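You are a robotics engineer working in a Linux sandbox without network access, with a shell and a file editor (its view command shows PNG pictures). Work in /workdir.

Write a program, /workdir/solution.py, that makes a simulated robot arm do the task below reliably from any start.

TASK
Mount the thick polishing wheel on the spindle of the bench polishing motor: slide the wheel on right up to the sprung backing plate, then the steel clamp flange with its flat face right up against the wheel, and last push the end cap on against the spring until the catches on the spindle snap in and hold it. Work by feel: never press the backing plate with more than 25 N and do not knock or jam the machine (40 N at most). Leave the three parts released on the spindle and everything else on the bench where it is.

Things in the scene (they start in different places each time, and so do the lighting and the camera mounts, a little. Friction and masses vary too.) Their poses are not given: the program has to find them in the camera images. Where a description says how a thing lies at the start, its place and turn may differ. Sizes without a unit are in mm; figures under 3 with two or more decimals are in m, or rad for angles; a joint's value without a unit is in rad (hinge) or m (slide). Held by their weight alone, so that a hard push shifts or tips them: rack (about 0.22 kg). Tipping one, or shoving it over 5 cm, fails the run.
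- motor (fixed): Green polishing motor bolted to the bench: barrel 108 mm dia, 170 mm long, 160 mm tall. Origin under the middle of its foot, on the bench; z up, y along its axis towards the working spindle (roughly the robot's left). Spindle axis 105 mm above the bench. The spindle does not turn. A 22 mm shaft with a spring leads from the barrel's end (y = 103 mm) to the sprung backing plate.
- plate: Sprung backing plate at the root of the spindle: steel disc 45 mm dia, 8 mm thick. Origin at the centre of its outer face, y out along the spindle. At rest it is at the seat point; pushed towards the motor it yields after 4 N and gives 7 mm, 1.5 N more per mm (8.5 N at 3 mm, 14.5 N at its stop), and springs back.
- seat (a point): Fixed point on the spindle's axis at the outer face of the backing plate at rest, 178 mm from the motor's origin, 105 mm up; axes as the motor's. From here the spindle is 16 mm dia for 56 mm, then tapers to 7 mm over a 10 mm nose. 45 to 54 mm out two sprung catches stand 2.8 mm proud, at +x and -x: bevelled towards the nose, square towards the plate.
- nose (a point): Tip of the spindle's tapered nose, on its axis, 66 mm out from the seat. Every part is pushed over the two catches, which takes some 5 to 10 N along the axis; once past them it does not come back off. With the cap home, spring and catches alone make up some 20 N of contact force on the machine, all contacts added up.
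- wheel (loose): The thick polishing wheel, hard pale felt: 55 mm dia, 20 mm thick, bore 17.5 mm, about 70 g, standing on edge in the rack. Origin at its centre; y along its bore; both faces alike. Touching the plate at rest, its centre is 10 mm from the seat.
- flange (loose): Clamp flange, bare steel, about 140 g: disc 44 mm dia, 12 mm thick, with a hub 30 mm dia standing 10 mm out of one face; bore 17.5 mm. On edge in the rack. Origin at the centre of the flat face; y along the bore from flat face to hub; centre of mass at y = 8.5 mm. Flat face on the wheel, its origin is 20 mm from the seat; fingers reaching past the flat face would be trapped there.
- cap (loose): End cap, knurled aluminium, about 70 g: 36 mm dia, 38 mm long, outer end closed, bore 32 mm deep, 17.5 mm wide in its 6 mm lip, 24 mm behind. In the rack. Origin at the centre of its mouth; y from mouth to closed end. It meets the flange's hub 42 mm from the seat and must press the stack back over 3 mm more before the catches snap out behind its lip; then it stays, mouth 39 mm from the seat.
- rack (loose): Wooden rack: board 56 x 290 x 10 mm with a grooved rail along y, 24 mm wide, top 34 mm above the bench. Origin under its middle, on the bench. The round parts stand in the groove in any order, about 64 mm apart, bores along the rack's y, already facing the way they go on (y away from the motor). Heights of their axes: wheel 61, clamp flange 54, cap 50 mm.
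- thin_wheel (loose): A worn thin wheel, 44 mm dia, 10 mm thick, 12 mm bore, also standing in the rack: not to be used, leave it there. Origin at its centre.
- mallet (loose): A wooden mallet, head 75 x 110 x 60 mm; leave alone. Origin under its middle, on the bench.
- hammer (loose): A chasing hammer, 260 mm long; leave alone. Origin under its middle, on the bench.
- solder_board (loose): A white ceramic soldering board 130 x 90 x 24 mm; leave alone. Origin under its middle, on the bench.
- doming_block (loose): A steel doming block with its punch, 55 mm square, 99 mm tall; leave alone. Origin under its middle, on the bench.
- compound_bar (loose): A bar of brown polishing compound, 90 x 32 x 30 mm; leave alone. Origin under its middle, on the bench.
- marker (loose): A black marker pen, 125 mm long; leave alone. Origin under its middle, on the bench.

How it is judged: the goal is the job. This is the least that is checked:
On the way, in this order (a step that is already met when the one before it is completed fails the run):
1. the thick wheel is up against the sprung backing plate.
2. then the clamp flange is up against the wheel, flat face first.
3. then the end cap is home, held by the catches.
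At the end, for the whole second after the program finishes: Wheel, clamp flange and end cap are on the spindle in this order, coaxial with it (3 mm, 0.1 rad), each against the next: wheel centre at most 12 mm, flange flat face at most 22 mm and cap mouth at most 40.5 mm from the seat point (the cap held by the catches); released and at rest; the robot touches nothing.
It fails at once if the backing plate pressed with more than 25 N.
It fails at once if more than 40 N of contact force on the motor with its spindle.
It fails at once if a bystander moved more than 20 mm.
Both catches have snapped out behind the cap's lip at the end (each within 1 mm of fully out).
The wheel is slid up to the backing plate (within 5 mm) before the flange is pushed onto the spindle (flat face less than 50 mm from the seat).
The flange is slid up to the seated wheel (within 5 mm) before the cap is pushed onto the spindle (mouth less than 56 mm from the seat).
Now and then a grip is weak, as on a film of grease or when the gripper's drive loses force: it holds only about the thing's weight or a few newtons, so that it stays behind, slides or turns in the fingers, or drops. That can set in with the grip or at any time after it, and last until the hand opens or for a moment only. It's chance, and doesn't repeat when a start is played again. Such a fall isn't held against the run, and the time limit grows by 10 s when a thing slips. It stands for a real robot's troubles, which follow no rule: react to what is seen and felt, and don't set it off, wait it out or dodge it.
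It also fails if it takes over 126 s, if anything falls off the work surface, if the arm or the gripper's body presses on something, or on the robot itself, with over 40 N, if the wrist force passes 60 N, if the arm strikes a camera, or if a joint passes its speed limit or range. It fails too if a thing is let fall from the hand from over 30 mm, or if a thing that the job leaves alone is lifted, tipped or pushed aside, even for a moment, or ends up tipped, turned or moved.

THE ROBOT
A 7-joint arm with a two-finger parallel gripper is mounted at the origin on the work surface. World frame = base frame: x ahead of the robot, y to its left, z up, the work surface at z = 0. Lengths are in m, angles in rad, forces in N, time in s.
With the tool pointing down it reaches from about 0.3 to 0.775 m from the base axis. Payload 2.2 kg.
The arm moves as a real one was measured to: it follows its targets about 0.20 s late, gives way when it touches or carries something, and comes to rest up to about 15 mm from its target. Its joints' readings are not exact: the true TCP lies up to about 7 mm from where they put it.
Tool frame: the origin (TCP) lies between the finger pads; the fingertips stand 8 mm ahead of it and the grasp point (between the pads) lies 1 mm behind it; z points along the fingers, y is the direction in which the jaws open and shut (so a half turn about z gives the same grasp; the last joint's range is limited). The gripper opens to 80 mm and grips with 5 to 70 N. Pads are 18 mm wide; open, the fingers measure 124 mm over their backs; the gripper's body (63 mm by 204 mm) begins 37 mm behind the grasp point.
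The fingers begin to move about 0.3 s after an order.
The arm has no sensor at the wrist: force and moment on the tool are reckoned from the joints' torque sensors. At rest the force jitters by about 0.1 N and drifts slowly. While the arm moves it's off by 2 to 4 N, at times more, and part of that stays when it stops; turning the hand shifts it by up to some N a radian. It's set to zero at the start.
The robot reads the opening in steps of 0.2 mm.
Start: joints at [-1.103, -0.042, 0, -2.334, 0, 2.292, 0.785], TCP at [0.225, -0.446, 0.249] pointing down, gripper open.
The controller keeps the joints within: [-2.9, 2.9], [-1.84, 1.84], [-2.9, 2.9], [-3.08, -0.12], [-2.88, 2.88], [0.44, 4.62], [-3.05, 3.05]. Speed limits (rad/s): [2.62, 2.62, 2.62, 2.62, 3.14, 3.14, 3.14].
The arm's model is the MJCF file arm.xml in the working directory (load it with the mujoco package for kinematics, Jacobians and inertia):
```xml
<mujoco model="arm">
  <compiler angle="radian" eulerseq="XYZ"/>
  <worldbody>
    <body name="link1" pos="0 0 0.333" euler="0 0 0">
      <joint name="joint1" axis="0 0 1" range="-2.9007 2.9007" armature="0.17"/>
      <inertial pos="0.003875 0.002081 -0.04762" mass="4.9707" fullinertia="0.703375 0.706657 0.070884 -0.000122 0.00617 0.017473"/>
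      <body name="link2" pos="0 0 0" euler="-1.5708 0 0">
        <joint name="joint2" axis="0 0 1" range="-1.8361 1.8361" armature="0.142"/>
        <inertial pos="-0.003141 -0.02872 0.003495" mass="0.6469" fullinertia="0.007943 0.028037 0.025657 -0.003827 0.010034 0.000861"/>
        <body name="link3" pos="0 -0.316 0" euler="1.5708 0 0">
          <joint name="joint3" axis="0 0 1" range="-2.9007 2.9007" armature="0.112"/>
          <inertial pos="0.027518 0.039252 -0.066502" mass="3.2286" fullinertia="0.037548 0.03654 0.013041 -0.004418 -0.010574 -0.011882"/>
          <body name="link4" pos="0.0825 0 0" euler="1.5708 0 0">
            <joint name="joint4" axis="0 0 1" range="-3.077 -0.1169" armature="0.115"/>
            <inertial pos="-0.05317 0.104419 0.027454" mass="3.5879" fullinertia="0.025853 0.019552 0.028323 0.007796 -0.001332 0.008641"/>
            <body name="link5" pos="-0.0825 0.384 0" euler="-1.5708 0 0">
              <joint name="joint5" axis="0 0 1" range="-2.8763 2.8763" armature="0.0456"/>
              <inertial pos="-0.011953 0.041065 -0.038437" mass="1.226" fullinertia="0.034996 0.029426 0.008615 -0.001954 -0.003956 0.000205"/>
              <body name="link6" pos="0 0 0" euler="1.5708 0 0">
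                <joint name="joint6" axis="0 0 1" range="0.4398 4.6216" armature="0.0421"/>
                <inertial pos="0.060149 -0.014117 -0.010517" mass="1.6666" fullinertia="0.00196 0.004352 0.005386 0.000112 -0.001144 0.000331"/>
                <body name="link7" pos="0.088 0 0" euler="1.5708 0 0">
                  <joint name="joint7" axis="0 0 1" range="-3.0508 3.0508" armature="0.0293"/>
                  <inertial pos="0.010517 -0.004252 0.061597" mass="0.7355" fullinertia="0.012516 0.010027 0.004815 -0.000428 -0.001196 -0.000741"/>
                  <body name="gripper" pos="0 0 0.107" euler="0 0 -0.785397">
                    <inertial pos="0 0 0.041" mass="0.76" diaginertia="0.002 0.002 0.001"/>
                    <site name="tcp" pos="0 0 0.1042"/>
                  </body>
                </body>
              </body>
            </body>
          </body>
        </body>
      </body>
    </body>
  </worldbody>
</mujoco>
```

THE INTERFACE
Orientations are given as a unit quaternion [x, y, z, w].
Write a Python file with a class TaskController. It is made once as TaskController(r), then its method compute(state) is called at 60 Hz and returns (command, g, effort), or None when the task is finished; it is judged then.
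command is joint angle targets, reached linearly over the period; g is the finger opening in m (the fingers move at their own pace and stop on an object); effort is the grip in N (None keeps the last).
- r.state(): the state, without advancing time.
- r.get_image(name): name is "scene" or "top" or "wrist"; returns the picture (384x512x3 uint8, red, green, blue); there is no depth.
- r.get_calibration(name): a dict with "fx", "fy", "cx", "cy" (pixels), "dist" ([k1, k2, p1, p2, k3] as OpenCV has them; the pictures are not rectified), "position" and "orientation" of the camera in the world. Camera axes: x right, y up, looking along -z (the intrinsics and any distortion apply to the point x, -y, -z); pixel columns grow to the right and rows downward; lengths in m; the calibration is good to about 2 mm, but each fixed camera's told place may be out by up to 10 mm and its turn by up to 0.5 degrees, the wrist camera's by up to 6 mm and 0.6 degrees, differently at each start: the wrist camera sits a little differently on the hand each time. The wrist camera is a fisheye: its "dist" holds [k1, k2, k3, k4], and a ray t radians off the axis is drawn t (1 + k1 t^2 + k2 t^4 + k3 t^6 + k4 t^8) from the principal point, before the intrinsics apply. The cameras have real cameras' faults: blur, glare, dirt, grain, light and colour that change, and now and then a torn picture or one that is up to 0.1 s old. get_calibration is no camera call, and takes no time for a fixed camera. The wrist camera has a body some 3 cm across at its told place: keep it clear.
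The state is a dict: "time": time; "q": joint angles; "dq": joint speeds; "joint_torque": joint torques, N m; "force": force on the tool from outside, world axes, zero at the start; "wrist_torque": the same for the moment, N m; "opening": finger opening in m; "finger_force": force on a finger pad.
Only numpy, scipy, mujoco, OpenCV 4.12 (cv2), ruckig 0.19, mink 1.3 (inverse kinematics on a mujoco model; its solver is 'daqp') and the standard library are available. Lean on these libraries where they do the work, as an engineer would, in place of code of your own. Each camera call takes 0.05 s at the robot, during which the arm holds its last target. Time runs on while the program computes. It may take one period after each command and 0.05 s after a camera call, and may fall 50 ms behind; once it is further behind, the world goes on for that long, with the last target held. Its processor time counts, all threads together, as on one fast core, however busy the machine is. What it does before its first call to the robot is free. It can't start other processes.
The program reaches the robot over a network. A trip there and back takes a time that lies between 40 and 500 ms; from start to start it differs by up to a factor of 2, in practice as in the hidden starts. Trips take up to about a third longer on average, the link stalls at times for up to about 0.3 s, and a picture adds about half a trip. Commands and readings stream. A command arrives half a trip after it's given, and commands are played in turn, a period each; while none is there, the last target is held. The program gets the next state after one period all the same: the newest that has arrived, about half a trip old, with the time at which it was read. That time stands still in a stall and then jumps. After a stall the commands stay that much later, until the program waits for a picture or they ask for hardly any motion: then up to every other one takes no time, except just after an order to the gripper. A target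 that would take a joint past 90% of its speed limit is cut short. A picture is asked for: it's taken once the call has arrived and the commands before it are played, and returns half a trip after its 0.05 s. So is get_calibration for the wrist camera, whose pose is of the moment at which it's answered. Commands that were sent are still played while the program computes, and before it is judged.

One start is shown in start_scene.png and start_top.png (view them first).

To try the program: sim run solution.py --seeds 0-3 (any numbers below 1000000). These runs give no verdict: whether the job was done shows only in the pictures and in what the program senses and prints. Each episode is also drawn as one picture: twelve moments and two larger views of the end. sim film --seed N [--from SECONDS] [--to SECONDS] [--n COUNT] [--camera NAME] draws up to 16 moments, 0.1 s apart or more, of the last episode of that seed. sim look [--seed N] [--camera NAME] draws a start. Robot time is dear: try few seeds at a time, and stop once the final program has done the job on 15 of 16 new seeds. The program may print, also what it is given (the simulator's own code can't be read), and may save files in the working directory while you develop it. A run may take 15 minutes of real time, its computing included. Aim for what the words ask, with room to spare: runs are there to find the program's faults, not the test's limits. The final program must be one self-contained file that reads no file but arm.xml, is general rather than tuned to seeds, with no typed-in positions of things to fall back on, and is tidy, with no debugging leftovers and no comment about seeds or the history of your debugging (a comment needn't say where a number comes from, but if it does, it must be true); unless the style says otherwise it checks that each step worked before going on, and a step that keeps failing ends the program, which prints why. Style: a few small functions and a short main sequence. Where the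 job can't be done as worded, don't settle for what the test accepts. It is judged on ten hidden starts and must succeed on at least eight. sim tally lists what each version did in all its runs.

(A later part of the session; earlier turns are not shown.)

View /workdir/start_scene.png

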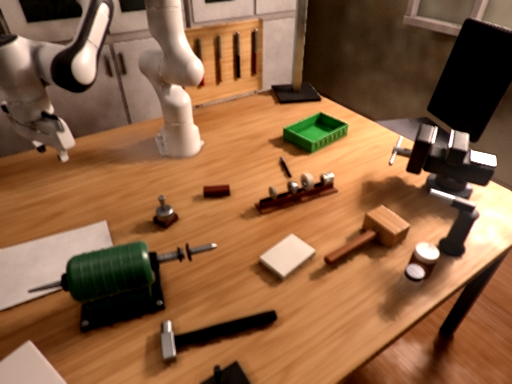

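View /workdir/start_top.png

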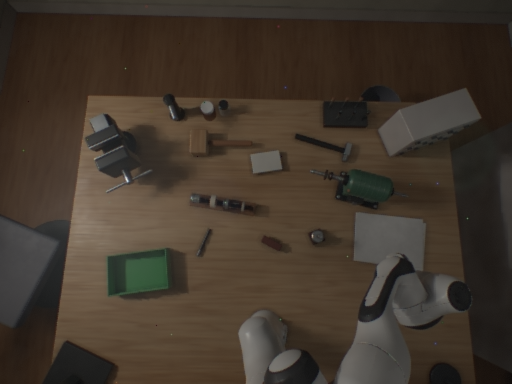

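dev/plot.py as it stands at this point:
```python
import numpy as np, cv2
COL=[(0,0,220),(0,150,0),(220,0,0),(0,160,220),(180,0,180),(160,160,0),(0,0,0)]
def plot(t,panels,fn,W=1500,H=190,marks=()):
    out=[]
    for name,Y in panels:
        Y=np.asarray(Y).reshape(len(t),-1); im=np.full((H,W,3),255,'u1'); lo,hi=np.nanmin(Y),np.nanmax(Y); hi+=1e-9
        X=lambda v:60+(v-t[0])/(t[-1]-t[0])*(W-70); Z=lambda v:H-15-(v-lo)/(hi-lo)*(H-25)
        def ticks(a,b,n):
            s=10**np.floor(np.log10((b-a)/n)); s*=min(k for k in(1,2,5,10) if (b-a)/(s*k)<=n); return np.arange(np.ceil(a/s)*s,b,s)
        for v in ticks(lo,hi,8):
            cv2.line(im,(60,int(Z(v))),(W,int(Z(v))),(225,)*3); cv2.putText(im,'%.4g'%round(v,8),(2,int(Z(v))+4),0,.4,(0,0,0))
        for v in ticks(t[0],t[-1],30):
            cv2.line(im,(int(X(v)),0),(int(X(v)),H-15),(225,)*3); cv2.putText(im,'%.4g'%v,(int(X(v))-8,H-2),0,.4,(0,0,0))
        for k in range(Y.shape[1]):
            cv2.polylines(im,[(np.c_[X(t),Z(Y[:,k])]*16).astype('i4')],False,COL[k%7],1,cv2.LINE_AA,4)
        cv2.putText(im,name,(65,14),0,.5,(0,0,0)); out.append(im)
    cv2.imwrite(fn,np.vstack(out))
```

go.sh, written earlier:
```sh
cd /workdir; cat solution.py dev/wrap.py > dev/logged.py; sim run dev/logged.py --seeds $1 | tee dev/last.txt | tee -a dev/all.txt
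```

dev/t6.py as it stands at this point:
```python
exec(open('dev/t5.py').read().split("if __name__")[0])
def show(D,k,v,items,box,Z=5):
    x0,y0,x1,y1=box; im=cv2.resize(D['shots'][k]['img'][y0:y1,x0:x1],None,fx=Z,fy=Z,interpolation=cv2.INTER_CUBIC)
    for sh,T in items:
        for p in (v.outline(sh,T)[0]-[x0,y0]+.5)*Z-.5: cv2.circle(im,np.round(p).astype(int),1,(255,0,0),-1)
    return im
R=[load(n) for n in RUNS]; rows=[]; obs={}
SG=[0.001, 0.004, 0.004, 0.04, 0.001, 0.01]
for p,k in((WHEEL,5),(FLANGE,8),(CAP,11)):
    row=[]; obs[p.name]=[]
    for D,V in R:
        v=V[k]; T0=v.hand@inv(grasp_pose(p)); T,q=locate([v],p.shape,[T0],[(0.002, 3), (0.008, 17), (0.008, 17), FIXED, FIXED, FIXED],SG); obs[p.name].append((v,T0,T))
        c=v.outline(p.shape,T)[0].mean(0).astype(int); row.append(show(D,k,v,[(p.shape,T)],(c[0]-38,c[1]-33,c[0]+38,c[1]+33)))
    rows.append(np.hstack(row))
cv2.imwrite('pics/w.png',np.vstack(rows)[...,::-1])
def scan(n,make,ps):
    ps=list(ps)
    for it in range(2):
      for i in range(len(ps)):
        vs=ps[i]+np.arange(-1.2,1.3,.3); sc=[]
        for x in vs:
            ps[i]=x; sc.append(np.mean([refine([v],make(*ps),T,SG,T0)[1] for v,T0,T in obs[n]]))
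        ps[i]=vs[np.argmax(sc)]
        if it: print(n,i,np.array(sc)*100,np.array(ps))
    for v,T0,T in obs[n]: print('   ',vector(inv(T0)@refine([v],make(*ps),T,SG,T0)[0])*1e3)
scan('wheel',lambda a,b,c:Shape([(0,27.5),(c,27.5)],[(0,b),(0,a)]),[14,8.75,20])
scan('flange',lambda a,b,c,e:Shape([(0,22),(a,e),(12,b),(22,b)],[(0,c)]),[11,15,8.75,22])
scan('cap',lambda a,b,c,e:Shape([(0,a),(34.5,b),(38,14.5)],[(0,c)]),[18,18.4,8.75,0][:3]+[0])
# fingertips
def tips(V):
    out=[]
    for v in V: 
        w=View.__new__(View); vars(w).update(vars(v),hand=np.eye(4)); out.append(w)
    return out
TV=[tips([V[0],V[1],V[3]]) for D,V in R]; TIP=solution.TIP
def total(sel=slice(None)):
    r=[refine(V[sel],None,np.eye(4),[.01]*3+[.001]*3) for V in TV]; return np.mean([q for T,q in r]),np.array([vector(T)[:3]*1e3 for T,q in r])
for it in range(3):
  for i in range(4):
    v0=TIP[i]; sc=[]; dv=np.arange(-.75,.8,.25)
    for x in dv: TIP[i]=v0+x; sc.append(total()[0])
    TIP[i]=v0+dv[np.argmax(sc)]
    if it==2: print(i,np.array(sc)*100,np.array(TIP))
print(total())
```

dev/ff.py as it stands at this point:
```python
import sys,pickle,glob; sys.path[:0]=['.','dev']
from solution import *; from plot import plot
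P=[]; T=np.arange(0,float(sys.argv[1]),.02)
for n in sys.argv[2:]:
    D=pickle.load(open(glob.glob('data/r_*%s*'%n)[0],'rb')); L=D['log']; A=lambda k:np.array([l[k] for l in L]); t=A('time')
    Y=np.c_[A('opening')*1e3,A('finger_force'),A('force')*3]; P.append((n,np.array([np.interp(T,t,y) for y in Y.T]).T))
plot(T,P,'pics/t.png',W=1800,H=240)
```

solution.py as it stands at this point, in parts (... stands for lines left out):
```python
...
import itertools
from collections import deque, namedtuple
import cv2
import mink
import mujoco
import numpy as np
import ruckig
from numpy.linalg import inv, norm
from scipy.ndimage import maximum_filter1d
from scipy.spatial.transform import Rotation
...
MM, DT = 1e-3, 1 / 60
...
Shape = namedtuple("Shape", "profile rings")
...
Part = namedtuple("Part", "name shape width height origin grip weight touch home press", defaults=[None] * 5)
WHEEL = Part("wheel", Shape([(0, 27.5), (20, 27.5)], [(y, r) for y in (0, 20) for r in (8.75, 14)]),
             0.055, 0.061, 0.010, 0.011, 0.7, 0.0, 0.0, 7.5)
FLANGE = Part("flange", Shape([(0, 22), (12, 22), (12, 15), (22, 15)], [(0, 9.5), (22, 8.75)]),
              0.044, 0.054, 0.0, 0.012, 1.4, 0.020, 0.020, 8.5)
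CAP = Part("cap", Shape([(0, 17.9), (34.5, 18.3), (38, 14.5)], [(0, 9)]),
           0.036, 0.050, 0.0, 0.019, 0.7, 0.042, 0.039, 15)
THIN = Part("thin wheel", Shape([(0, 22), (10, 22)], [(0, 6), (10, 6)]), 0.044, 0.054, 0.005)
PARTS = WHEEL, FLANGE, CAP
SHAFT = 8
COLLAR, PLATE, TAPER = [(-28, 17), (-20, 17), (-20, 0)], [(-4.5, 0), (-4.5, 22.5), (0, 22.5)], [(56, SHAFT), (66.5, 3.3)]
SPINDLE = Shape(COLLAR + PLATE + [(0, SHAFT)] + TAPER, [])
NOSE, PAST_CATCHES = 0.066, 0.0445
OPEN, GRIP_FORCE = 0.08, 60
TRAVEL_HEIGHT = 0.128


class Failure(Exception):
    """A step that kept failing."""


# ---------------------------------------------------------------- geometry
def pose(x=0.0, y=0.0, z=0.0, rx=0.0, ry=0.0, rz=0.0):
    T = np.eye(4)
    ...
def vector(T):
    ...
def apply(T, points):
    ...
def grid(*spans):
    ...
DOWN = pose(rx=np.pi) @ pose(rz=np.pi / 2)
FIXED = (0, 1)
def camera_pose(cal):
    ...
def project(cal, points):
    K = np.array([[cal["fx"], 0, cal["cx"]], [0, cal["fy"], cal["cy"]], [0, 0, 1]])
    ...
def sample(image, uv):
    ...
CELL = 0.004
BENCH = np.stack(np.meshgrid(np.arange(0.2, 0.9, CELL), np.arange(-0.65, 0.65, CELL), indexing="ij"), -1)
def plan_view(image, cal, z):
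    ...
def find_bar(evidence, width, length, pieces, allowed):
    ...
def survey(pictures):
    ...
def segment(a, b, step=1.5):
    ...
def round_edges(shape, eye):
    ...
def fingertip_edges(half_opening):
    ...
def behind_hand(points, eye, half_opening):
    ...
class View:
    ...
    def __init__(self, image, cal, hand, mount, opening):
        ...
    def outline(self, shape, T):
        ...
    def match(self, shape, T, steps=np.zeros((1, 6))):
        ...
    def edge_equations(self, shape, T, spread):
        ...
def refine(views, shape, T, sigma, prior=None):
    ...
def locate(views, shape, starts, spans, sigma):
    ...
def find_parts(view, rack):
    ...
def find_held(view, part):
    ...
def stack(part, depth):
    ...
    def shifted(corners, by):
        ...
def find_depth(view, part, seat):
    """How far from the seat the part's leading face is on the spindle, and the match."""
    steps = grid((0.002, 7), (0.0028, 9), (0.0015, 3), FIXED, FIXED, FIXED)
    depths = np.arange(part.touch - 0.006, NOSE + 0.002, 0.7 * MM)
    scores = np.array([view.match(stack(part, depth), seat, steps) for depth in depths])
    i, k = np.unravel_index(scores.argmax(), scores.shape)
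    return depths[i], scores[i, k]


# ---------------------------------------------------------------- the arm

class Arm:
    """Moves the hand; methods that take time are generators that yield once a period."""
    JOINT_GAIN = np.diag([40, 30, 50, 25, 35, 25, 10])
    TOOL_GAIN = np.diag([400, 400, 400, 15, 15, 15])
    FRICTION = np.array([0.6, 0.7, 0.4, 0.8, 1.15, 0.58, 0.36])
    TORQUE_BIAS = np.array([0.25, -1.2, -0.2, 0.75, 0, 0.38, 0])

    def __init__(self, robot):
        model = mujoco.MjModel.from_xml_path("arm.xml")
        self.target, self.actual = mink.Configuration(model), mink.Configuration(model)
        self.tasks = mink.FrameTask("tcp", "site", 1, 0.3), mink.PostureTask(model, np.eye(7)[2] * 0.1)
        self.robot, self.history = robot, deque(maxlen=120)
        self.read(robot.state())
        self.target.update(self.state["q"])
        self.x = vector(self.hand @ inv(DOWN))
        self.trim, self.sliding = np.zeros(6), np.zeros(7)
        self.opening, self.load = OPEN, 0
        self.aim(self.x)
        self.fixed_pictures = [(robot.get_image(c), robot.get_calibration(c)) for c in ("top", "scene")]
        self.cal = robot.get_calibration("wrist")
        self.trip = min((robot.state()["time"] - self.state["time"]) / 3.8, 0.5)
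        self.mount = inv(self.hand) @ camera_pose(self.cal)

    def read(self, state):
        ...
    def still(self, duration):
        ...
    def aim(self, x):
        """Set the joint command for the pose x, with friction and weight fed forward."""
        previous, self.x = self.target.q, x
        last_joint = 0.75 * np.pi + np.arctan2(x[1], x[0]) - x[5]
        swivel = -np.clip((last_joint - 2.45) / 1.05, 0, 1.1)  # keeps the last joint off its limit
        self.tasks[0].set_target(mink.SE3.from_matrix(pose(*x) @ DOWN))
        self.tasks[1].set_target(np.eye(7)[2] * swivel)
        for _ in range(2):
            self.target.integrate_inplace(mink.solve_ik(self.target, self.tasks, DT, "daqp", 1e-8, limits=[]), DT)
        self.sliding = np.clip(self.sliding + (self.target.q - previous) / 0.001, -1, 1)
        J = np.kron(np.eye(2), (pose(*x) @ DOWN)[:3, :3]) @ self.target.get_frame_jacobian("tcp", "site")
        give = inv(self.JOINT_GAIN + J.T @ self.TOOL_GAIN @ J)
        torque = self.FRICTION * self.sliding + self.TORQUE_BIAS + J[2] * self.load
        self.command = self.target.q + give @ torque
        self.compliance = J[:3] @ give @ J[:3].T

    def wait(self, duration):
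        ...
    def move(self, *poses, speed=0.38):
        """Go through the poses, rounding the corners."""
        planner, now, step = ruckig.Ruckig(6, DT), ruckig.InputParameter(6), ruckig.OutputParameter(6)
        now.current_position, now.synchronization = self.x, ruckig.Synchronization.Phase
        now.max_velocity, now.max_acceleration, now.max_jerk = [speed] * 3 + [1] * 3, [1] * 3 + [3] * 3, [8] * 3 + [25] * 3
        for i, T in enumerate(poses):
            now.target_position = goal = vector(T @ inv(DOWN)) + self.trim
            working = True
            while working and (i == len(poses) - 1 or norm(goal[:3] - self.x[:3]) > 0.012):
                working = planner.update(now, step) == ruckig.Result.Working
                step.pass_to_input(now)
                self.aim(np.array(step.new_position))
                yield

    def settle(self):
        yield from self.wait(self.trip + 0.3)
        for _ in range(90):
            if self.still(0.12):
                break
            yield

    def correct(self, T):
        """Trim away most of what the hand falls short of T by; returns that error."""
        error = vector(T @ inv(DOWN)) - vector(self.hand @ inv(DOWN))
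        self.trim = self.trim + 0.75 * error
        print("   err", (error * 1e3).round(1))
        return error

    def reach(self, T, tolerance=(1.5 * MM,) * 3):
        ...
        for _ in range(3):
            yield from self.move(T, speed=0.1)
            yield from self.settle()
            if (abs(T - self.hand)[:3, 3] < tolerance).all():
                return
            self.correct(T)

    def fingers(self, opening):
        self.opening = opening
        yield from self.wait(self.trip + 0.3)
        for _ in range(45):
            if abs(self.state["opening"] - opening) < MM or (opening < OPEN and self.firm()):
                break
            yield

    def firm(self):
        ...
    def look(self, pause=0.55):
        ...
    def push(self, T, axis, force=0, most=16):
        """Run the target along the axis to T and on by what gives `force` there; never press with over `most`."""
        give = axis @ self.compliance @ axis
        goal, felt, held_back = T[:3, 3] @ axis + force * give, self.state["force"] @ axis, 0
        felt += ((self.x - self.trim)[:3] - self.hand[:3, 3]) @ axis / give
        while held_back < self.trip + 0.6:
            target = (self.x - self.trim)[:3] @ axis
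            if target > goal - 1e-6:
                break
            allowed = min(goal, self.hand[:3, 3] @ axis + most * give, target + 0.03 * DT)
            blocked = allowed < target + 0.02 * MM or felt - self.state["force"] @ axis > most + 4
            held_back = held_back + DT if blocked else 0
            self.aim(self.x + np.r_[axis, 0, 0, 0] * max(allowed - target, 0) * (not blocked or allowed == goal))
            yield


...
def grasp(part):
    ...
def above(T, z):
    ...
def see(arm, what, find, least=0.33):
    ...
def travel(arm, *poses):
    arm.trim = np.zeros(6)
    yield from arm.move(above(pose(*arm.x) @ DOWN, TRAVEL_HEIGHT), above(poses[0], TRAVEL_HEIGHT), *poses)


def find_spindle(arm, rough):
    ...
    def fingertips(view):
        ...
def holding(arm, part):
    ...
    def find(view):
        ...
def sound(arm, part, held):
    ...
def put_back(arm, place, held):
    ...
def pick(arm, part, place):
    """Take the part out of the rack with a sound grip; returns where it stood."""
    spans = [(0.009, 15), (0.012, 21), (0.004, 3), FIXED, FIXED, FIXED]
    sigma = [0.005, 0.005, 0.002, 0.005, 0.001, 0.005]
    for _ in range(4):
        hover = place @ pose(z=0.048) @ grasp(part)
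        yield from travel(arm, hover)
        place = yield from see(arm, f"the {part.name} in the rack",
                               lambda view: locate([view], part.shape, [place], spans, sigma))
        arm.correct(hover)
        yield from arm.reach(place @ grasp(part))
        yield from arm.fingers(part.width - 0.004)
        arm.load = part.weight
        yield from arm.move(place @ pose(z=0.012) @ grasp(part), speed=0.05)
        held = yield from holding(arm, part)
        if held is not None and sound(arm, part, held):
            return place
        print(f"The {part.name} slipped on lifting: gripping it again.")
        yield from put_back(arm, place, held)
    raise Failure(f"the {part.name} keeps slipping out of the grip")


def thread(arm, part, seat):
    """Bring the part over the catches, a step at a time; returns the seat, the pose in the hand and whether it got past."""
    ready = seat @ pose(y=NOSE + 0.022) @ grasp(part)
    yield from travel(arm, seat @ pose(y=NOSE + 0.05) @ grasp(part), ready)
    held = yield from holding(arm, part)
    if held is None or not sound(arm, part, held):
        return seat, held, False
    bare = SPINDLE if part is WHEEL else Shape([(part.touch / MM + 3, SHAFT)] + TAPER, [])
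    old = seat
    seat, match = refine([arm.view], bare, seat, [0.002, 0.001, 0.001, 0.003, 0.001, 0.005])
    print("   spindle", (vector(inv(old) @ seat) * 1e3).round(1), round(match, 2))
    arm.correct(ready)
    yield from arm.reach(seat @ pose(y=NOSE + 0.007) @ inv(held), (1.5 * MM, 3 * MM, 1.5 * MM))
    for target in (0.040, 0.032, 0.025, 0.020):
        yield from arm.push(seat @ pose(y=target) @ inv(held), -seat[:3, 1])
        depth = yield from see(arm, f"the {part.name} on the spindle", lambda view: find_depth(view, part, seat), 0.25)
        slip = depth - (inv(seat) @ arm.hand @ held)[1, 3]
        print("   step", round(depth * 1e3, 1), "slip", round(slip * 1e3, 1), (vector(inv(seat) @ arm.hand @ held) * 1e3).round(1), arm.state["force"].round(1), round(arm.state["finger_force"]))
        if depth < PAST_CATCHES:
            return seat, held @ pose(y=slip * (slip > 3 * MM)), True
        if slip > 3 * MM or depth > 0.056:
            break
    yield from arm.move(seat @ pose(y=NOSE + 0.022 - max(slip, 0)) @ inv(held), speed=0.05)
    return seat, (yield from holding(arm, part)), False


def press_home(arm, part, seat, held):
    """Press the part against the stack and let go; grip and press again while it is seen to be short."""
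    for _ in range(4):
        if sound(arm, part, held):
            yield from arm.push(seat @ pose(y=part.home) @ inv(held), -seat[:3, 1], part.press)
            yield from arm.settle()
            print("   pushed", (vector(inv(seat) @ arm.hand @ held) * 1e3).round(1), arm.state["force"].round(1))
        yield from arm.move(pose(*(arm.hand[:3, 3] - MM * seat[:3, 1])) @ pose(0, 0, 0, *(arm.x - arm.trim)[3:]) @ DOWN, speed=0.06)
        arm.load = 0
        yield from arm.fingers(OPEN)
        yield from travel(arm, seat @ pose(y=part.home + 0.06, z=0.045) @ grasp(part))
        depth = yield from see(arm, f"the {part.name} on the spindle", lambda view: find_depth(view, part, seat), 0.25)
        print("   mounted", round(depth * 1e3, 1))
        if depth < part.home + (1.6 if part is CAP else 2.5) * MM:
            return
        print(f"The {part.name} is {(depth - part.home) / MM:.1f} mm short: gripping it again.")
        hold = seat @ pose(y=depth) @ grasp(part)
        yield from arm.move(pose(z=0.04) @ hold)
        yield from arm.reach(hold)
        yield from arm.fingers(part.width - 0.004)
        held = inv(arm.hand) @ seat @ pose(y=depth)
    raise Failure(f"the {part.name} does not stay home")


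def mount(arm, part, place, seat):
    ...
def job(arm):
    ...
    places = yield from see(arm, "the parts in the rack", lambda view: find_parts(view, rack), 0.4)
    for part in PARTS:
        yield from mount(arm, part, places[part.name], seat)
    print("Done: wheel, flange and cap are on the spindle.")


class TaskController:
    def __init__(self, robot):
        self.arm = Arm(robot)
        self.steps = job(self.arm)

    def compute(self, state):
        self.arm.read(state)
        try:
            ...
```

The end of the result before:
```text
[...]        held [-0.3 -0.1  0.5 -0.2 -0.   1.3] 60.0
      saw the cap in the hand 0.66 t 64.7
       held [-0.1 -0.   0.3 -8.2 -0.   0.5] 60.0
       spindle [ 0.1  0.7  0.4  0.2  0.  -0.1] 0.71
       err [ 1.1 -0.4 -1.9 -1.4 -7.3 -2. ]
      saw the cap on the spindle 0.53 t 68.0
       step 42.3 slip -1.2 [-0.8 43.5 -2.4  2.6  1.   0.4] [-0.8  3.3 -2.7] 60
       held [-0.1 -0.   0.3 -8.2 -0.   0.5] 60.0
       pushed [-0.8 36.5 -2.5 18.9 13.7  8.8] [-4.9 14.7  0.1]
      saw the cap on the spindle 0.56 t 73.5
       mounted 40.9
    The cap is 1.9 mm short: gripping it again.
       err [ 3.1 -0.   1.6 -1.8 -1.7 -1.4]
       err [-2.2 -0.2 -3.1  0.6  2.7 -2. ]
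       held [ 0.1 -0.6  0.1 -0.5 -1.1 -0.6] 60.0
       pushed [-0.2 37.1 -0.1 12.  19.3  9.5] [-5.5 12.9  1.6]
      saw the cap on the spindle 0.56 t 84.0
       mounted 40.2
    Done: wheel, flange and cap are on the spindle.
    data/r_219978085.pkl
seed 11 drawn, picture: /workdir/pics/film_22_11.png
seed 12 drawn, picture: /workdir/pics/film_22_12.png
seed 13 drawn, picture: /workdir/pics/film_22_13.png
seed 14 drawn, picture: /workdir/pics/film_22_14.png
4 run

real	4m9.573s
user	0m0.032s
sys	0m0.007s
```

```bash
cd /workdir; cat > dev/t9.py <<'E'
src=open('dev/t6.py').read(); exec(src[:src.index("R=[load")]); from plot import plot
import re
RUNS2='219961696 219949778 220067790 219978085'.split()
def squeeze(v,seat):
    sg=[.002,.003,.002,.001,.001,.001]; out=[]
    for sh,sp in((Shape(COLLAR[:2],[]),.004),(Shape([(-4.5,22.5),(0,22.5),(0,27.5),(20,27.5)],[]),.007)):
        T,q=locate([v],sh,[seat],[(.003,5),(sp,21),FIXED,FIXED,FIXED,FIXED],[.002,.01,.0002,.001,.001,.001]); out+=[(inv(seat)@T)[1,3]*1e3,q]
    return out
ims=[]
for n in RUNS+RUNS2:
    D,V=load(n); seat,rack=survey(D['fixed']); spans = [(0.054, 55), (0.036, 25), (0.008, 3), FIXED, FIXED, (0.18, 7)]; sigma = [0.03, 0.03, 0.006, 0.008, 0.001, 0.15]
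    seat,q=locate(V[1:2],SPINDLE,[seat],spans,sigma); seat,q2=refine(V[1:3],SPINDLE,seat,sigma); print(n)
    for k,v in enumerate(V[3:],3):
        h=(inv(seat)@v.hand)[:3,3]
        if abs(h[0])<.01 and h[2]>.035 and h[1]<.13:
            o=squeeze(v,seat); print('   ',k,h*1e3,'collar %.1f %.2f plate %.1f %.2f'%tuple(o),'squeeze %.1f'%(o[0]-o[2])); last=k
    v=V[last]; c=v.outline(SPINDLE,seat)[0].mean(0).astype(int); ims.append(show(D,last,v,[(stack(CAP,.039),seat)],(c[0]-32,c[1]-50,c[0]+32,c[1]+75),Z=3))
cv2.imwrite('pics/w.png',np.hstack(ims)[...,::-1])
D,V=load('220067790'); L=D['log']; A=lambda k:np.array([l[k] for l in L]); t=A('time'); k=(t>86)&(t<92)
m=mujoco.MjModel.from_xml_path('arm.xml'); d=mujoco.MjData(m); d.qpos[:]=A('q')[k][-1]; mujoco.mj_forward(m,d); J=np.zeros((6,7)); mujoco.mj_jacSite(m,d,J[:3],J[3:],0)
K=Arm.JOINT_GAIN+J.T@Arm.TOOL_GAIN@J; q0=A('q')[k][-1]; tau=(A('cmd')-A('q'))@K-Arm.TORQUE_BIAS
plot(t[k],[('j%d q,ref,tau*10,ff*10'%(j+1),np.c_[np.clip(np.c_[A('q')[k,j]-q0[j],A('ref')[k,j]-q0[j]]*1e3,-25,25),np.clip(tau[k,j]*10,-25,25),A('sliding')[k,j]*Arm.FRICTION[j]*10]) for j in (0,1,2,3,5)],'pics/t.png',H=220)
E
OMP_NUM_THREADS=1 python dev/t9.py
```

View /workdir/pics/w.png

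View /workdir/pics/t.png

```text
219185306
    6 [ 1.2 63.4 47.8] collar -1.5 0.53 plate -1.2 0.51 squeeze -0.2
    9 [ 1.5 86.5 51.1] collar -0.6 0.58 plate -0.2 0.66 squeeze -0.4
    12 [  1.7 107.8  49.7] collar -0.2 0.49 plate -2.8 0.47 squeeze 2.5
219403909
    6 [ 1.1 59.4 49.1] collar 4.1 0.46 plate -0.9 0.57 squeeze 5.0
    9 [ 0.4 85.4 48.6] collar -0.5 0.51 plate -0.3 0.66 squeeze -0.2
    12 [  1.3 103.4  53.6] collar -0.2 0.44 plate -2.9 0.48 squeeze 2.6
219382600
    6 [ 1.6 65.6 47. ] collar 5.4 0.52 plate 2.9 0.49 squeeze 2.5
    9 [ 1.  89.9 46.7] collar -0.2 0.57 plate 0.4 0.72 squeeze -0.5
    12 [  2.5 107.6  48.2] collar -0.2 0.50 plate -2.5 0.53 squeeze 2.2
219420659
    6 [ 2.5 63.7 46.1] collar 5.1 0.44 plate 1.1 0.50 squeeze 4.0
    9 [ 6.8 87.  46.1] collar -0.3 0.48 plate 0.0 0.64 squeeze -0.4
    12 [  3.9 109.   47.4] collar -0.7 0.39 plate -3.0 0.50 squeeze 2.2
219418712
    6 [-1.3 62.1 47.8] collar 4.9 0.52 plate 1.8 0.52 squeeze 3.1
    9 [ 0.1 86.5 48.3] collar -1.0 0.54 plate -0.9 0.69 squeeze -0.1
    12 [ -0.2 101.7  51.5] collar -1.0 0.50 plate -3.5 0.55 squeeze 2.5
219961696
    9 [ 1.3 71.8 44.9] collar -0.4 0.46 plate 0.4 0.55 squeeze -0.8
    15 [ 1.2 93.9 44.8] collar -0.4 0.59 plate 0.2 0.67 squeeze -0.6
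    21 [  1.3 118.9  44.5] collar -0.3 0.48 plate -2.4 0.50 squeeze 2.1
219949778
    9 [ 0.9 72.7 44.6] collar -0.2 0.61 plate -0.0 0.67 squeeze -0.2
    15 [ 1.  96.8 44.8] collar -1.3 0.48 plate -1.5 0.57 squeeze 0.2
    21 [  0.5 119.   44.7] collar 0.2 0.49 plate -2.2 0.52 squeeze 2.4
220067790
    9 [ 3.4 74.7 45.1] collar -0.3 0.54 plate -0.3 0.63 squeeze -0.0
    15 [ 1.6 99.2 45.6] collar -0.3 0.51 plate -0.2 0.58 squeeze -0.1
    21 [  0.8 124.1  44.9] collar -0.2 0.40 plate -2.1 0.52 squeeze 1.9
    22 [  1.1 120.2  45. ] collar -0.4 0.44 plate -2.3 0.49 squeeze 1.9
    23 [  1.2 120.3  44.7] collar -0.4 0.43 plate -2.0 0.49 squeeze 1.6
    24 [  1.2 120.7  44.5] collar -0.2 0.42 plate -2.2 0.50 squeeze 2.0
219978085
    9 [ 4.1 74.4 46. ] collar -0.3 0.52 plate -0.1 0.62 squeeze -0.2
    15 [ 3.9 97.  45.2] collar -0.2 0.54 plate 0.0 0.63 squeeze -0.2
    20 [  3.7 123.2  45.4] collar -0.2 0.46 plate -2.0 0.47 squeeze 1.8
    21 [  2.7 119.7  45.5] collar -0.2 0.51 plate -2.2 0.45 squeeze 1.9
```

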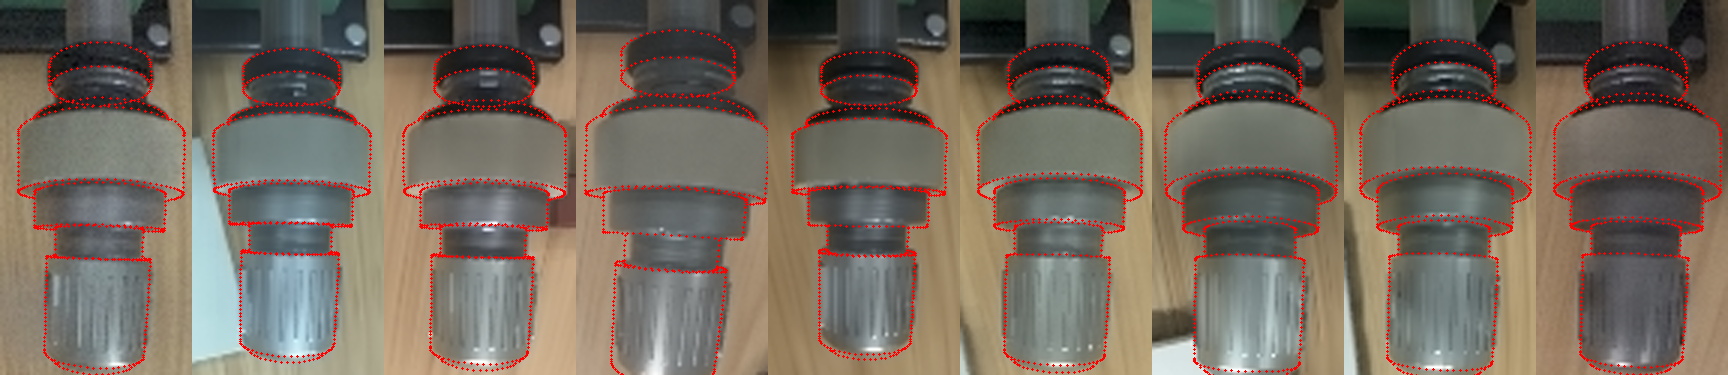

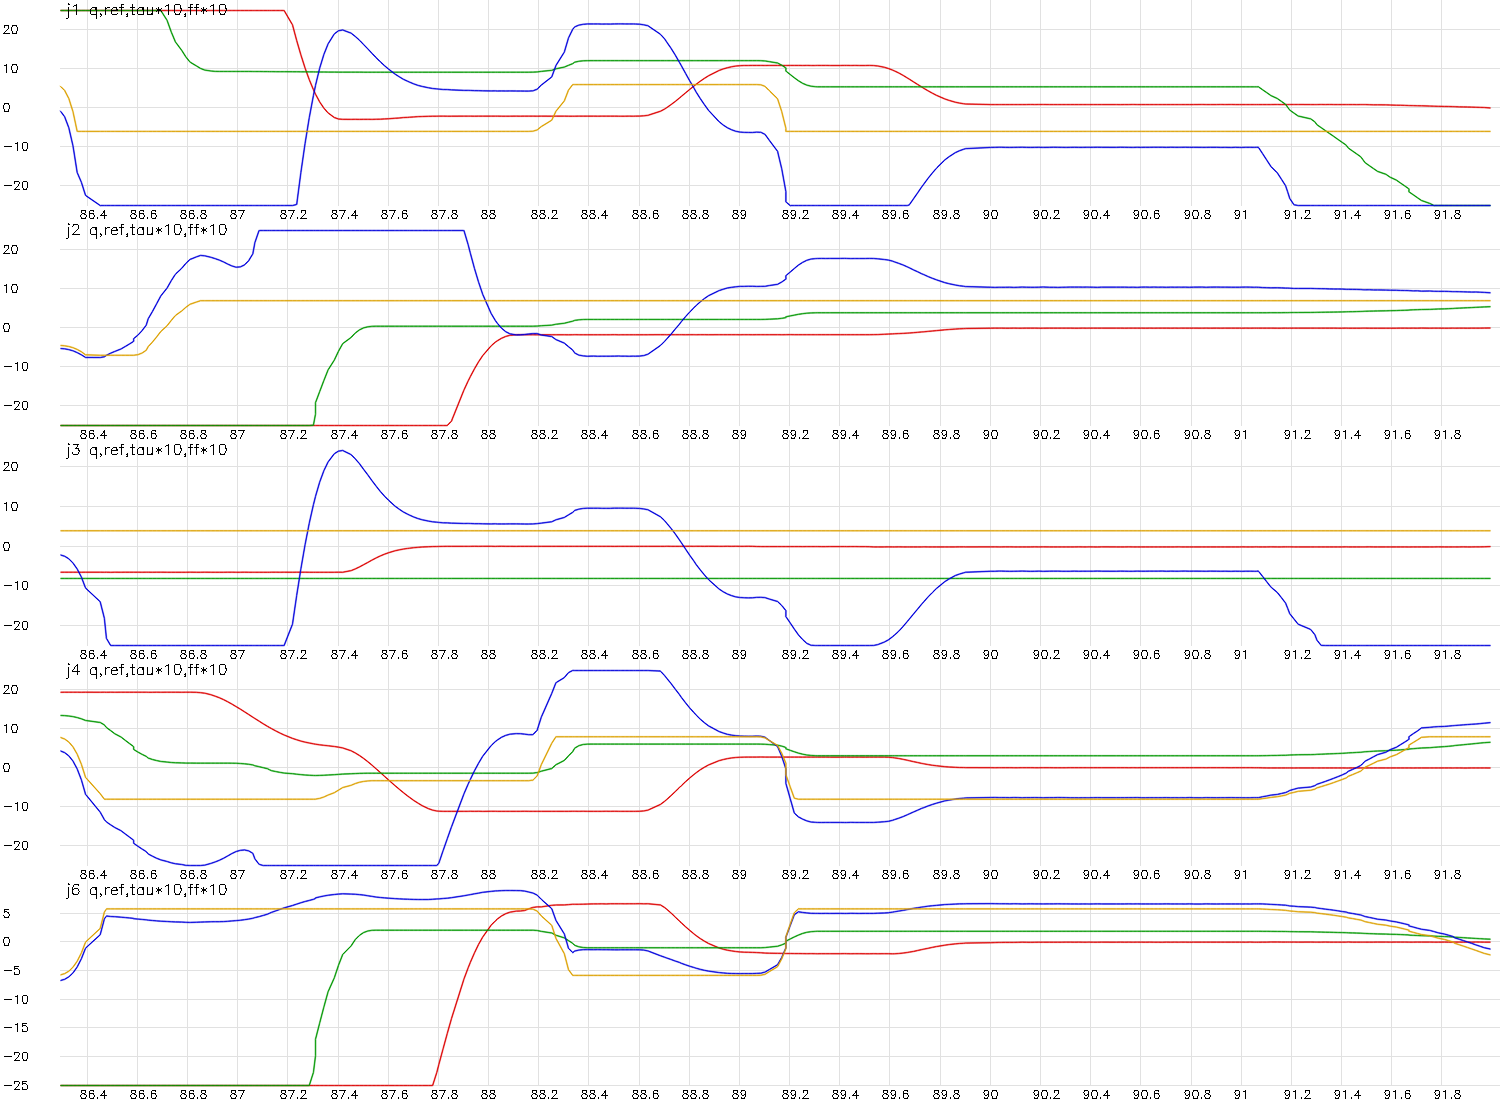

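```bash
cd /workdir; cat > dev/d7.py <<'E'
import sys,pickle,glob; sys.path[:0]=['.','dev']
from solution import *; from plot import plot
from scipy.optimize import least_squares
from multiprocessing import Pool
np.set_printoptions(linewidth=200,precision=3,suppress=True)
m=mujoco.MjModel.from_xml_path('arm.xml'); d=mujoco.MjData(m); segs=[]
for f in sorted(glob.glob('data/r_*')):
    L=pickle.load(open(f,'rb'))['log']; A=lambda k:np.array([l[k] for l in L]); t,q,c,W,ff,H=A('time'),A('q'),A('cmd'),A('load'),A('finger_force'),A('hand')
    jumps=[i for i in range(1,len(t)) if t[i]-t[i-1]>.3]+[len(t)]
    for a,b in zip(jumps[:-1],jumps[1:]):
        if abs(L[a]['dq']).max()>.012 or b-a<60: continue
        if ff[a]>1 and H[a][2,3]>.09: b=min(b,a+70)
        bad=np.nonzero((np.diff(t[a:b])>.055)|((ff[a+1:b]>1)!=(ff[a]>1)))[0]
        if len(bad): b=a+bad[0]
        if b-a<65 or (ff[a]>1 and abs(A('force')[a:b]).max()>5 and b-a<80): continue
        ts=np.arange(b-a)/60+np.median(t[a:b]-np.arange(b-a)/60); segs.append((t[a:b],ts,q[a:b],c[a:b],W[a],c[a-1]))
rng=np.random.default_rng(0); print(len(segs)); segs=[segs[i] for i in rng.permutation(len(segs))[:44]]
Kq=np.array([40,30,50,25,35,25,10.]);Kqd=np.array([4,6,5,5,3,2,1.])
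m.opt.timestep=1/120; m.opt.integrator=3; m.dof_solimp[:,:2]=[.999,.9999]; m.dof_solref[:,0]=.017
J6=np.zeros((6,7)); N=42
def one(p,n):
    kq=Kq*np.exp(p[:7]); kx=np.r_[[400*np.exp(p[7])]*3,[15*np.exp(p[8])]*3]; kd=Kqd*np.exp(p[9:16]); dx=np.r_[[37*np.exp(p[16])]*3,[2*np.exp(p[17])]*3]
    f=np.array([.7,.6,.45,.7,1.23,.65,.39])*np.exp(p[18:25]); m.dof_damping[:]=kd
    t,ts,q,c,w,c0=segs[n]
    mujoco.mj_resetData(m,d); d.qpos[:]=q[0]; tt=np.arange(t[0],t[-1],1/120); Q=[]
    cc=np.array([np.interp(tt-.3-p[N+n]*.3,np.r_[ts[0]-1/60,ts],np.r_[c0[j],c[:,j]]) for j in range(7)]).T
    for k in range(len(tt)):
        m.dof_frictionloss[:]=np.maximum(f+p[35:42]*.03*abs(d.qfrc_bias),.01)
        mujoco.mj_step1(m,d); mujoco.mj_jacSite(m,d,J6[:3],J6[3:],0); e=cc[k]-d.qpos
        d.qfrc_applied[:]=kq*e+J6.T@(kx*(J6@e)-dx*(J6@d.qvel))+J6[2]*(p[32]*3-w)+d.qfrc_bias*(1+p[33]*.03)-p[25:32]
        mujoco.mj_step2(m,d); Q.append(d.qpos.copy())
    Q=np.array(Q); return np.array([np.interp(t,tt,Q[:,j]) for j in range(7)]).T-q
def sim(p): return [one(p,n) for n in range(len(segs))]
W=np.r_[[float(sys.argv[1])]*9,[5]*(N-9),[.5]*len(segs)]
wt=[(1/(1+8*abs(np.gradient(s[2],axis=0)*60).max(1)))[::3,None] for s in segs]
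def res(p): return np.r_[np.vstack([e[::3]*w for e,w in zip(sim(p),wt)]).ravel()*1e3,p*W]
pool=Pool(4); own=np.concatenate([np.full(len(s[0][::3])*7,n) for n,s in enumerate(segs)])
def jac(p):
    E=np.eye(len(p)); R=pool.map(res,[p]+[p+.01*e for e in E[:N]]+[p+.01*E[N:].sum(0)]); G=(np.array(R[1:])-R[0]).T/.01
    return np.vstack([np.c_[G[:len(own),:N],G[:len(own),N:]*(own[:,None]==np.arange(len(segs)))],np.diag(W)])
p=np.zeros(N+len(segs)); p[25:32]=[.25,-1.2,-.2,.75,0,.38,0]
s=least_squares(res,p,jac,loss='soft_l1',f_scale=.5,max_nfev=30); p=s.x
print('kq',Kq*np.exp(p[:7]),'kx',400*np.exp(p[7]),15*np.exp(p[8]),'kd',Kqd*np.exp(p[9:16]),37*np.exp(p[16]),2*np.exp(p[17]))
print('f',np.array([.7,.6,.45,.7,1.23,.65,.39])*np.exp(p[18:25]),'f1',p[35:42]*.03,'b',p[25:32],'load',p[32]*3,'g',p[33]*.03,'delay',.3+.3*p[N:])
E=np.vstack(sim(p)); print(np.median(abs(E),0)*1e3,s.cost); np.save('data/fit.npy',p)
E
time OMP_NUM_THREADS=1 python dev/d7.py 200
```

```text
74
kq [49.663 30.108 50.536 30.453 37.104 39.141 12.153] kx 340.0457570962426 15.00543991352609 kd [6.179 7.981 6.732 6.415 3.856 3.897 1.533] 31.440695446323186 2.252369242916328
f [0.971 0.549 0.588 1.299 1.293 0.927 0.432] f1 [ 0.002  0.016  0.012 -0.015 -0.    -0.003 -0.   ] b [ 0.338 -0.834 -0.115  0.207  0.08   0.268  0.019] load -2.739070623049638 g 0.03229559346130025 delay [0.278 0.435 0.438 0.381 0.438 0.383 0.311 0.42  0.417 0.318 0.312 0.344 0.372 0.365 0.312 0.425 0.327 0.396 0.46  0.42  0.289 0.36  0.47  0.283 0.372 0.309 0.437 0.357 0.374 0.328 0.323 0.374 0.434
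 0.445 0.322 0.387 0.349 0.301 0.307 0.375 0.477 0.428 0.317 0.306]
[0.778 0.458 0.462 0.843 0.325 0.578 0.478] 1657.1977250358823

real	1m57.292s
user	6m25.889s
sys	0m0.518s
```

```bash
cd /workdir; python - <<'E'
s=open('solution.py').read()
a=s.index("    JOINT_GAIN ="); b=s.index("    def __init__(self, robot):\n        model")
s=s[:a]+'''    # The servo's springs, the joints' friction and the load it sags under, fitted to recorded motion.
    JOINT_GAIN = np.diag([50, 30, 50, 30, 37, 39, 12])
    TOOL_GAIN = np.diag([340, 340, 340, 15, 15, 15])
    FRICTION = np.array([0.88, 1.05, 0.55, 0.92, 1.2, 0.85, 0.4])
    TORQUE_BIAS = np.array([0.33, -0.45, -0.12, 0.25, 0.08, 0.33, 0.02])
    HAND_LOAD = 1.3

'''+s[b:]
s=s.replace("J[2] * self.load","J[2] * (self.HAND_LOAD + self.load)")
s=s.replace("        self.trim, self.sliding = np.zeros(6), np.zeros(7)\n        self.opening, self.load = OPEN, 0","        self.sliding, self.opening, self.load = np.zeros(7), OPEN, 0")
s=s.replace(" + self.trim\n","\n").replace("(self.x - self.trim)","self.x").replace("(arm.x - arm.trim)","arm.x").replace("    arm.trim = np.zeros(6)\n","").replace("        arm.correct(hover)\n","").replace("    arm.correct(ready)\n","")
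a=s.index("    def correct(self"); b=s.index("    def fingers(")
s=s[:a]+'''    def reach(self, T, tolerance=(1.6 * MM,) * 3):
        """Move to a free pose; while the hand is not within tolerance, urge the joints that are stuck short."""
        yield from self.move(T, speed=0.1)
        for attempt in range(3):
            yield from self.settle()
            error = (T - self.hand)[:3, 3]
            print("   err", (error * 1e3).round(1), ((self.target.q - self.state["q"]) * 1e3).round(0))
            if (abs(error) < tolerance).all() or attempt == 2:
                return
            self.sliding = np.clip((self.target.q - self.state["q"]) / 0.001, -1, 1)
            self.aim(self.x + np.r_[error, 0, 0, 0] * (0.7 if attempt else 0))

'''+s[b:]
s=s.replace("[8] * 3 + [25] * 3","[JERK] * 3 + [12] * 3").replace("TRAVEL_HEIGHT = 0.128","TRAVEL_HEIGHT = 0.128\nJERK = 4")
open('solution.py','w').write(s)
E
cat > dev/local.py <<'E'
import sys; sys.path[:0]=['.','dev']
import solution; from solution import *; from plot import plot
import pickle,glob
np.set_printoptions(linewidth=200,precision=1,suppress=True)
p=np.load('data/fit.npy'); cal=pickle.load(open(glob.glob('data/r_*')[0],'rb'))['shots'][0]['cal']
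class Rb:
    def __init__(s):
        s.m=m=mujoco.MjModel.from_xml_path('arm.xml'); s.d=mujoco.MjData(m); m.opt.timestep=1/240; m.opt.integrator=3; m.dof_solimp[:,:2]=[.999,.9999]; m.dof_solref[:,0]=.01
        s.d.qpos[:]=[-1.103,-0.042,0,-2.334,0,2.292,0.785]; s.Q=deque([s.d.qpos.copy()]*18); m.dof_damping[:]=np.array([4,6,5,5,3,2,1.])*np.exp(p[9:16])
    def state(s): return dict(time=s.d.time,q=s.d.qpos.copy(),dq=s.d.qvel.copy(),force=np.zeros(3),opening=.08,finger_force=0)
    def get_image(s,n): return np.zeros((384,512,3),'u1')
    def get_calibration(s,n): return cal
    def step(s,c):
        m,d=s.m,s.d; s.Q.append(c); c=s.Q.popleft(); J6=np.zeros((6,7))
        kq=np.array([40,30,50,25,35,25,10.])*np.exp(p[:7]); kx=np.r_[[400*np.exp(p[7])]*3,[15*np.exp(p[8])]*3]; dx=np.r_[[37*np.exp(p[16])]*3,[2*np.exp(p[17])]*3]
        for _ in range(4):
            m.dof_frictionloss[:]=np.array([.7,.6,.45,.7,1.23,.65,.39])*np.exp(p[18:25])+p[35:42]*.03*abs(d.qfrc_bias)
            mujoco.mj_step1(m,d); mujoco.mj_jacSite(m,d,J6[:3],J6[3:],0); e=c-d.qpos
            d.qfrc_applied[:]=kq*e+J6.T@(kx*(J6@e)-dx*(J6@d.qvel))+J6[2]*(p[32]*3)+d.qfrc_bias*(1+p[33]*.03)-p[25:32]; mujoco.mj_step2(m,d)
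def script(arm,out):
    yield from arm.move(pose(.55,-.1,.22)@DOWN)
    for seat,place in((pose(.65,-.16,.11,rz=-.15),pose(.53,.36,.054,rz=-.33)),(pose(.49,-.04,.11,rz=.15),pose(.5,.2,.054,rz=-.1)),(pose(.56,-.16,.11,rz=.2),pose(.5,.3,.054,rz=.2)),(pose(.6,-.1,.11,rz=-.2),pose(.45,.42,.054,rz=-.3))):
        g=grasp(WHEEL); err=lambda T:out.append((T-arm.hand)[:3,3]*1e3)
        h=place@pose(z=.048)@g; yield from travel(arm,h); yield from arm.wait(.85); err(h)
        yield from arm.move(place@pose(.001,.003)@g,speed=.1); yield from arm.settle(); err(place@pose(.001,.003)@g)
        yield from arm.move(place@pose(z=.012)@g,speed=.05); yield from arm.wait(.85)
        h=seat@pose(y=.088)@g; yield from travel(arm,seat@pose(y=.116)@g,h); yield from arm.wait(.85); err(h)
        h=seat@pose(-.0005,.074,.001)@g; yield from arm.move(h,speed=.1); yield from arm.settle(); err(h)
        yield from arm.move(seat@g,speed=.05); yield from arm.wait(.5)
        h=seat@pose(y=.08,z=.045)@g; yield from travel(arm,h); yield from arm.wait(.85); err(h)
for solution.JERK in (8,4,2.5):
    r=Rb(); a=Arm(r); a.trip=.28; out=[]; sp=0; Z=[]
    for _ in script(a,out): r.step(a.command); a.read(r.state()); sp=np.maximum(sp,abs(r.d.qvel)); Z.append(np.r_[a.hand[1:3,3],a.command[6]])
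    print(solution.JERK,r.d.time,sp,np.max(Z,0)[2]); print(np.array(out).reshape(4,15))
E
OMP_NUM_THREADS=1 python dev/local.py
```

```text
8 55.23333333335032 [1.8 0.8 1.  0.8 1.  0.5 1.6] 2.965257869070432
[[ 0.7 -1.1  0.5  1.2 -0.8 -0.1  4.2  0.2  0.3  2.8  0.9  0.3 -1.4 -4.5 -0.5]
 [-2.  -0.6  1.8 -0.1 -0.1  0.9  0.1  0.8 -0.5  0.1  0.7  0.2  0.  -4.9 -0.5]
 [ 0.9 -2.   1.1 -0.2 -0.1  0.7  0.2  0.8  0.1  0.2  0.8 -0.2 -0.9 -4.8 -0.8]
 [ 0.  -0.4  1.   1.2 -0.3 -0.2  0.4  0.6 -2.  -0.7  0.3  0.2 -0.4 -1.1 -0.6]]
4 59.500000000020385 [1.8 0.8 1.  0.8 1.  0.5 1.6] 2.9645594666040376
[[ 0.9 -0.7 -0.2  0.9 -0.5 -0.   2.4  0.4  0.3  1.   0.9  0.3 -1.3 -4.2 -0.1]
 [-1.6 -0.1  1.5 -0.1 -0.   0.8 -0.7  0.7  0.7 -1.   0.4  0.3 -0.1 -4.6 -0.2]
 [ 0.4 -1.   0.6 -0.2 -0.   0.6  0.1  0.8  0.1  0.2  0.5 -0.1 -1.  -4.5 -0.5]
 [ 0.2 -0.2  0.5  0.8 -0.2 -0.1 -0.5  0.6 -0.1 -0.7  0.3  0.2 -0.3 -0.6 -0.4]]
2.5 63.81666666669049 [1.8 0.8 1.  0.7 1.  0.5 1.6] 2.9639311458998887
[[ 0.7 -0.3 -0.3  0.5 -0.2  0.   1.6  0.4 -1.4  0.5  0.9 -0.4 -1.2 -4.   0. ]
 [-1.2 -0.4  1.5 -0.1  0.   0.7 -0.8  0.8  0.5 -1.1  0.3  0.3 -0.3 -3.5 -0.1]
 [ 0.1 -0.4  0.4 -0.1 -0.   0.5  0.1  0.8  0.2  0.1  0.3 -0.1 -1.  -3.8 -0.3]
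 [-0.1  0.1  0.3  0.2  0.1 -0.  -0.7  0.5  0.2 -0.7  0.2  0.2 -0.3 -0.2 -0.3]]
```

```bash
cd /workdir; python - <<'E'
s=open('solution.py').read()
s=s.replace("[JERK] * 3","[3.5] * 3").replace("\nJERK = 4","")
s=s.replace('''    return depths[i], scores[i, k]
''','''    return depths[i], scores[i, k]


def spring_squeeze(view, seat):
    """How far the plate, with the wheel on it, is pressed in towards the fixed collar."""
    def shift(profile, span):
        spans = [(0.004, 7), (span, 15), FIXED, FIXED, FIXED, FIXED]
        T, _ = locate([view], Shape(profile, []), [seat], spans, [0.002, 0.01, 0.0002, 0.001, 0.001, 0.001])
        return (inv(seat) @ T)[1, 3]

    return shift(COLLAR[:2], 0.0025) - shift(PLATE[1:] + WHEEL.shape.profile, 0.006)
''')
s=s.replace("seat @ pose(y=part.home + 0.06, z=0.045) @ grasp(part))","seat @ pose(y=0.09, z=0.045) @ DOWN)")
s=s.replace('''        print("   mounted", round(depth * 1e3, 1))
        if depth < part.home + (1.6 if part is CAP else 2.5) * MM:
            return
        print(f"The {part.name} is {(depth - part.home) / MM:.1f} mm short: gripping it again.")''','''        print("   mounted", round(depth * 1e3, 1), round(spring_squeeze(arm.view, seat) * 1e3, 1))
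        if depth < part.home + 3.5 * MM and (part is not CAP or spring_squeeze(arm.view, seat) > 1.2 * MM):
            return
        print(f"The {part.name} is not home: gripping it again.")''')
open('solution.py','w').write(s)
E
time bash dev/go.sh 15-22 | grep -v "saw\|survey\|cal \|drawn"
```

```text
seed 15: stopped at 1.99 s: the program stopped with an error, or used up its computing time (1.99 s, 0.28 s of it while the program computed)
  peaks (forces smoothed over 0.04 s; joint_speed as a share of its limit): {'wrist_N': 0.04, 'joint_speed': 0.0}
  printed:
    Traceback (most recent call last):
      File "/workdir/dev/logged.py", line 663, in compute
        _REC['log'].append(dict(state, cmd=a.command, ref=a.target.q, x=a.x, trim=a.trim, g=a.opening, hand=a.hand, sliding=a.sliding, load=a.load))
                                                                                  ^^^^^^
    AttributeError: 'Arm' object has no attribute 'trim'. Did you mean: 'trip'?
seed 16: stopped at 1.93 s: the program stopped with an error, or used up its computing time (1.93 s, 0.28 s of it while the program computed)
  peaks (forces smoothed over 0.04 s; joint_speed as a share of its limit): {'wrist_N': 0.04, 'joint_speed': 0.0}
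  printed:
    Traceback (most recent call last):
      File "/workdir/dev/logged.py", line 663, in compute
        _REC['log'].append(dict(state, cmd=a.command, ref=a.target.q, x=a.x, trim=a.trim, g=a.opening, hand=a.hand, sliding=a.sliding, load=a.load))
                                                                                  ^^^^^^
    AttributeError: 'Arm' object has no attribute 'trim'. Did you mean: 'trip'?
seed 17: stopped at 1.76 s: the program stopped with an error, or used up its computing time (1.76 s, 0.27 s of it while the program computed)
  peaks (forces smoothed over 0.04 s; joint_speed as a share of its limit): {'wrist_N': 0.04, 'joint_speed': 0.0}
  printed:
    Traceback (most recent call last):
      File "/workdir/dev/logged.py", line 663, in compute
        _REC['log'].append(dict(state, cmd=a.command, ref=a.target.q, x=a.x, trim=a.trim, g=a.opening, hand=a.hand, sliding=a.sliding, load=a.load))
                                                                                  ^^^^^^
    AttributeError: 'Arm' object has no attribute 'trim'. Did you mean: 'trip'?
seed 18: stopped at 1.52 s: the program stopped with an error, or used up its computing time (1.52 s, 0.29 s of it while the program computed)
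  peaks (forces smoothed over 0.04 s; joint_speed as a share of its limit): {'wrist_N': 0.04, 'joint_speed': 0.0}
  printed:
    Traceback (most recent call last):
      File "/workdir/dev/logged.py", line 663, in compute
        _REC['log'].append(dict(state, cmd=a.command, ref=a.target.q, x=a.x, trim=a.trim, g=a.opening, hand=a.hand, sliding=a.sliding, load=a.load))
                                                                                  ^^^^^^
    AttributeError: 'Arm' object has no attribute 'trim'. Did you mean: 'trip'?
seed 19: stopped at 1.62 s: the program stopped with an error, or used up its computing time (1.62 s, 0.28 s of it while the program computed)
  peaks (forces smoothed over 0.04 s; joint_speed as a share of its limit): {'wrist_N': 0.04, 'joint_speed': 0.0}
  printed:
    Traceback (most recent call last):
      File "/workdir/dev/logged.py", line 663, in compute
        _REC['log'].append(dict(state, cmd=a.command, ref=a.target.q, x=a.x, trim=a.trim, g=a.opening, hand=a.hand, sliding=a.sliding, load=a.load))
                                                                                  ^^^^^^
    AttributeError: 'Arm' object has no attribute 'trim'. Did you mean: 'trip'?
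seed 20: stopped at 1.61 s: the program stopped with an error, or used up its computing time (1.61 s, 0.27 s of it while the program computed)
  peaks (forces smoothed over 0.04 s; joint_speed as a share of its limit): {'wrist_N': 0.04, 'joint_speed': 0.0}
  printed:
    Traceback (most recent call last):
      File "/workdir/dev/logged.py", line 663, in compute
        _REC['log'].append(dict(state, cmd=a.command, ref=a.target.q, x=a.x, trim=a.trim, g=a.opening, hand=a.hand, sliding=a.sliding, load=a.load))
                                                                                  ^^^^^^
    AttributeError: 'Arm' object has no attribute 'trim'. Did you mean: 'trip'?
seed 21: stopped at 2.02 s: the program stopped with an error, or used up its computing time (2.02 s, 0.28 s of it while the program computed)
  peaks (forces smoothed over 0.04 s; joint_speed as a share of its limit): {'wrist_N': 0.04, 'joint_speed': 0.0}
  printed:
    Traceback (most recent call last):
      File "/workdir/dev/logged.py", line 663, in compute
        _REC['log'].append(dict(state, cmd=a.command, ref=a.target.q, x=a.x, trim=a.trim, g=a.opening, hand=a.hand, sliding=a.sliding, load=a.load))
                                                                                  ^^^^^^
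    AttributeError: 'Arm' object has no attribute 'trim'. Did you mean: 'trip'?
seed 22: stopped at 2.24 s: the program stopped with an error, or used up its computing time (2.24 s, 0.26 s of it while the program computed)
  peaks (forces smoothed over 0.04 s; joint_speed as a share of its limit): {'wrist_N': 0.04, 'joint_speed': 0.0}
  printed:
    Traceback (most recent call last):
      File "/workdir/dev/logged.py", line 663, in compute
        _REC['log'].append(dict(state, cmd=a.command, ref=a.target.q, x=a.x, trim=a.trim, g=a.opening, hand=a.hand, sliding=a.sliding, load=a.load))
                                                                                  ^^^^^^
    AttributeError: 'Arm' object has no attribute 'trim'. Did you mean: 'trip'?
8 run

real	0m20.930s
user	0m0.055s
sys	0m0.022s
```

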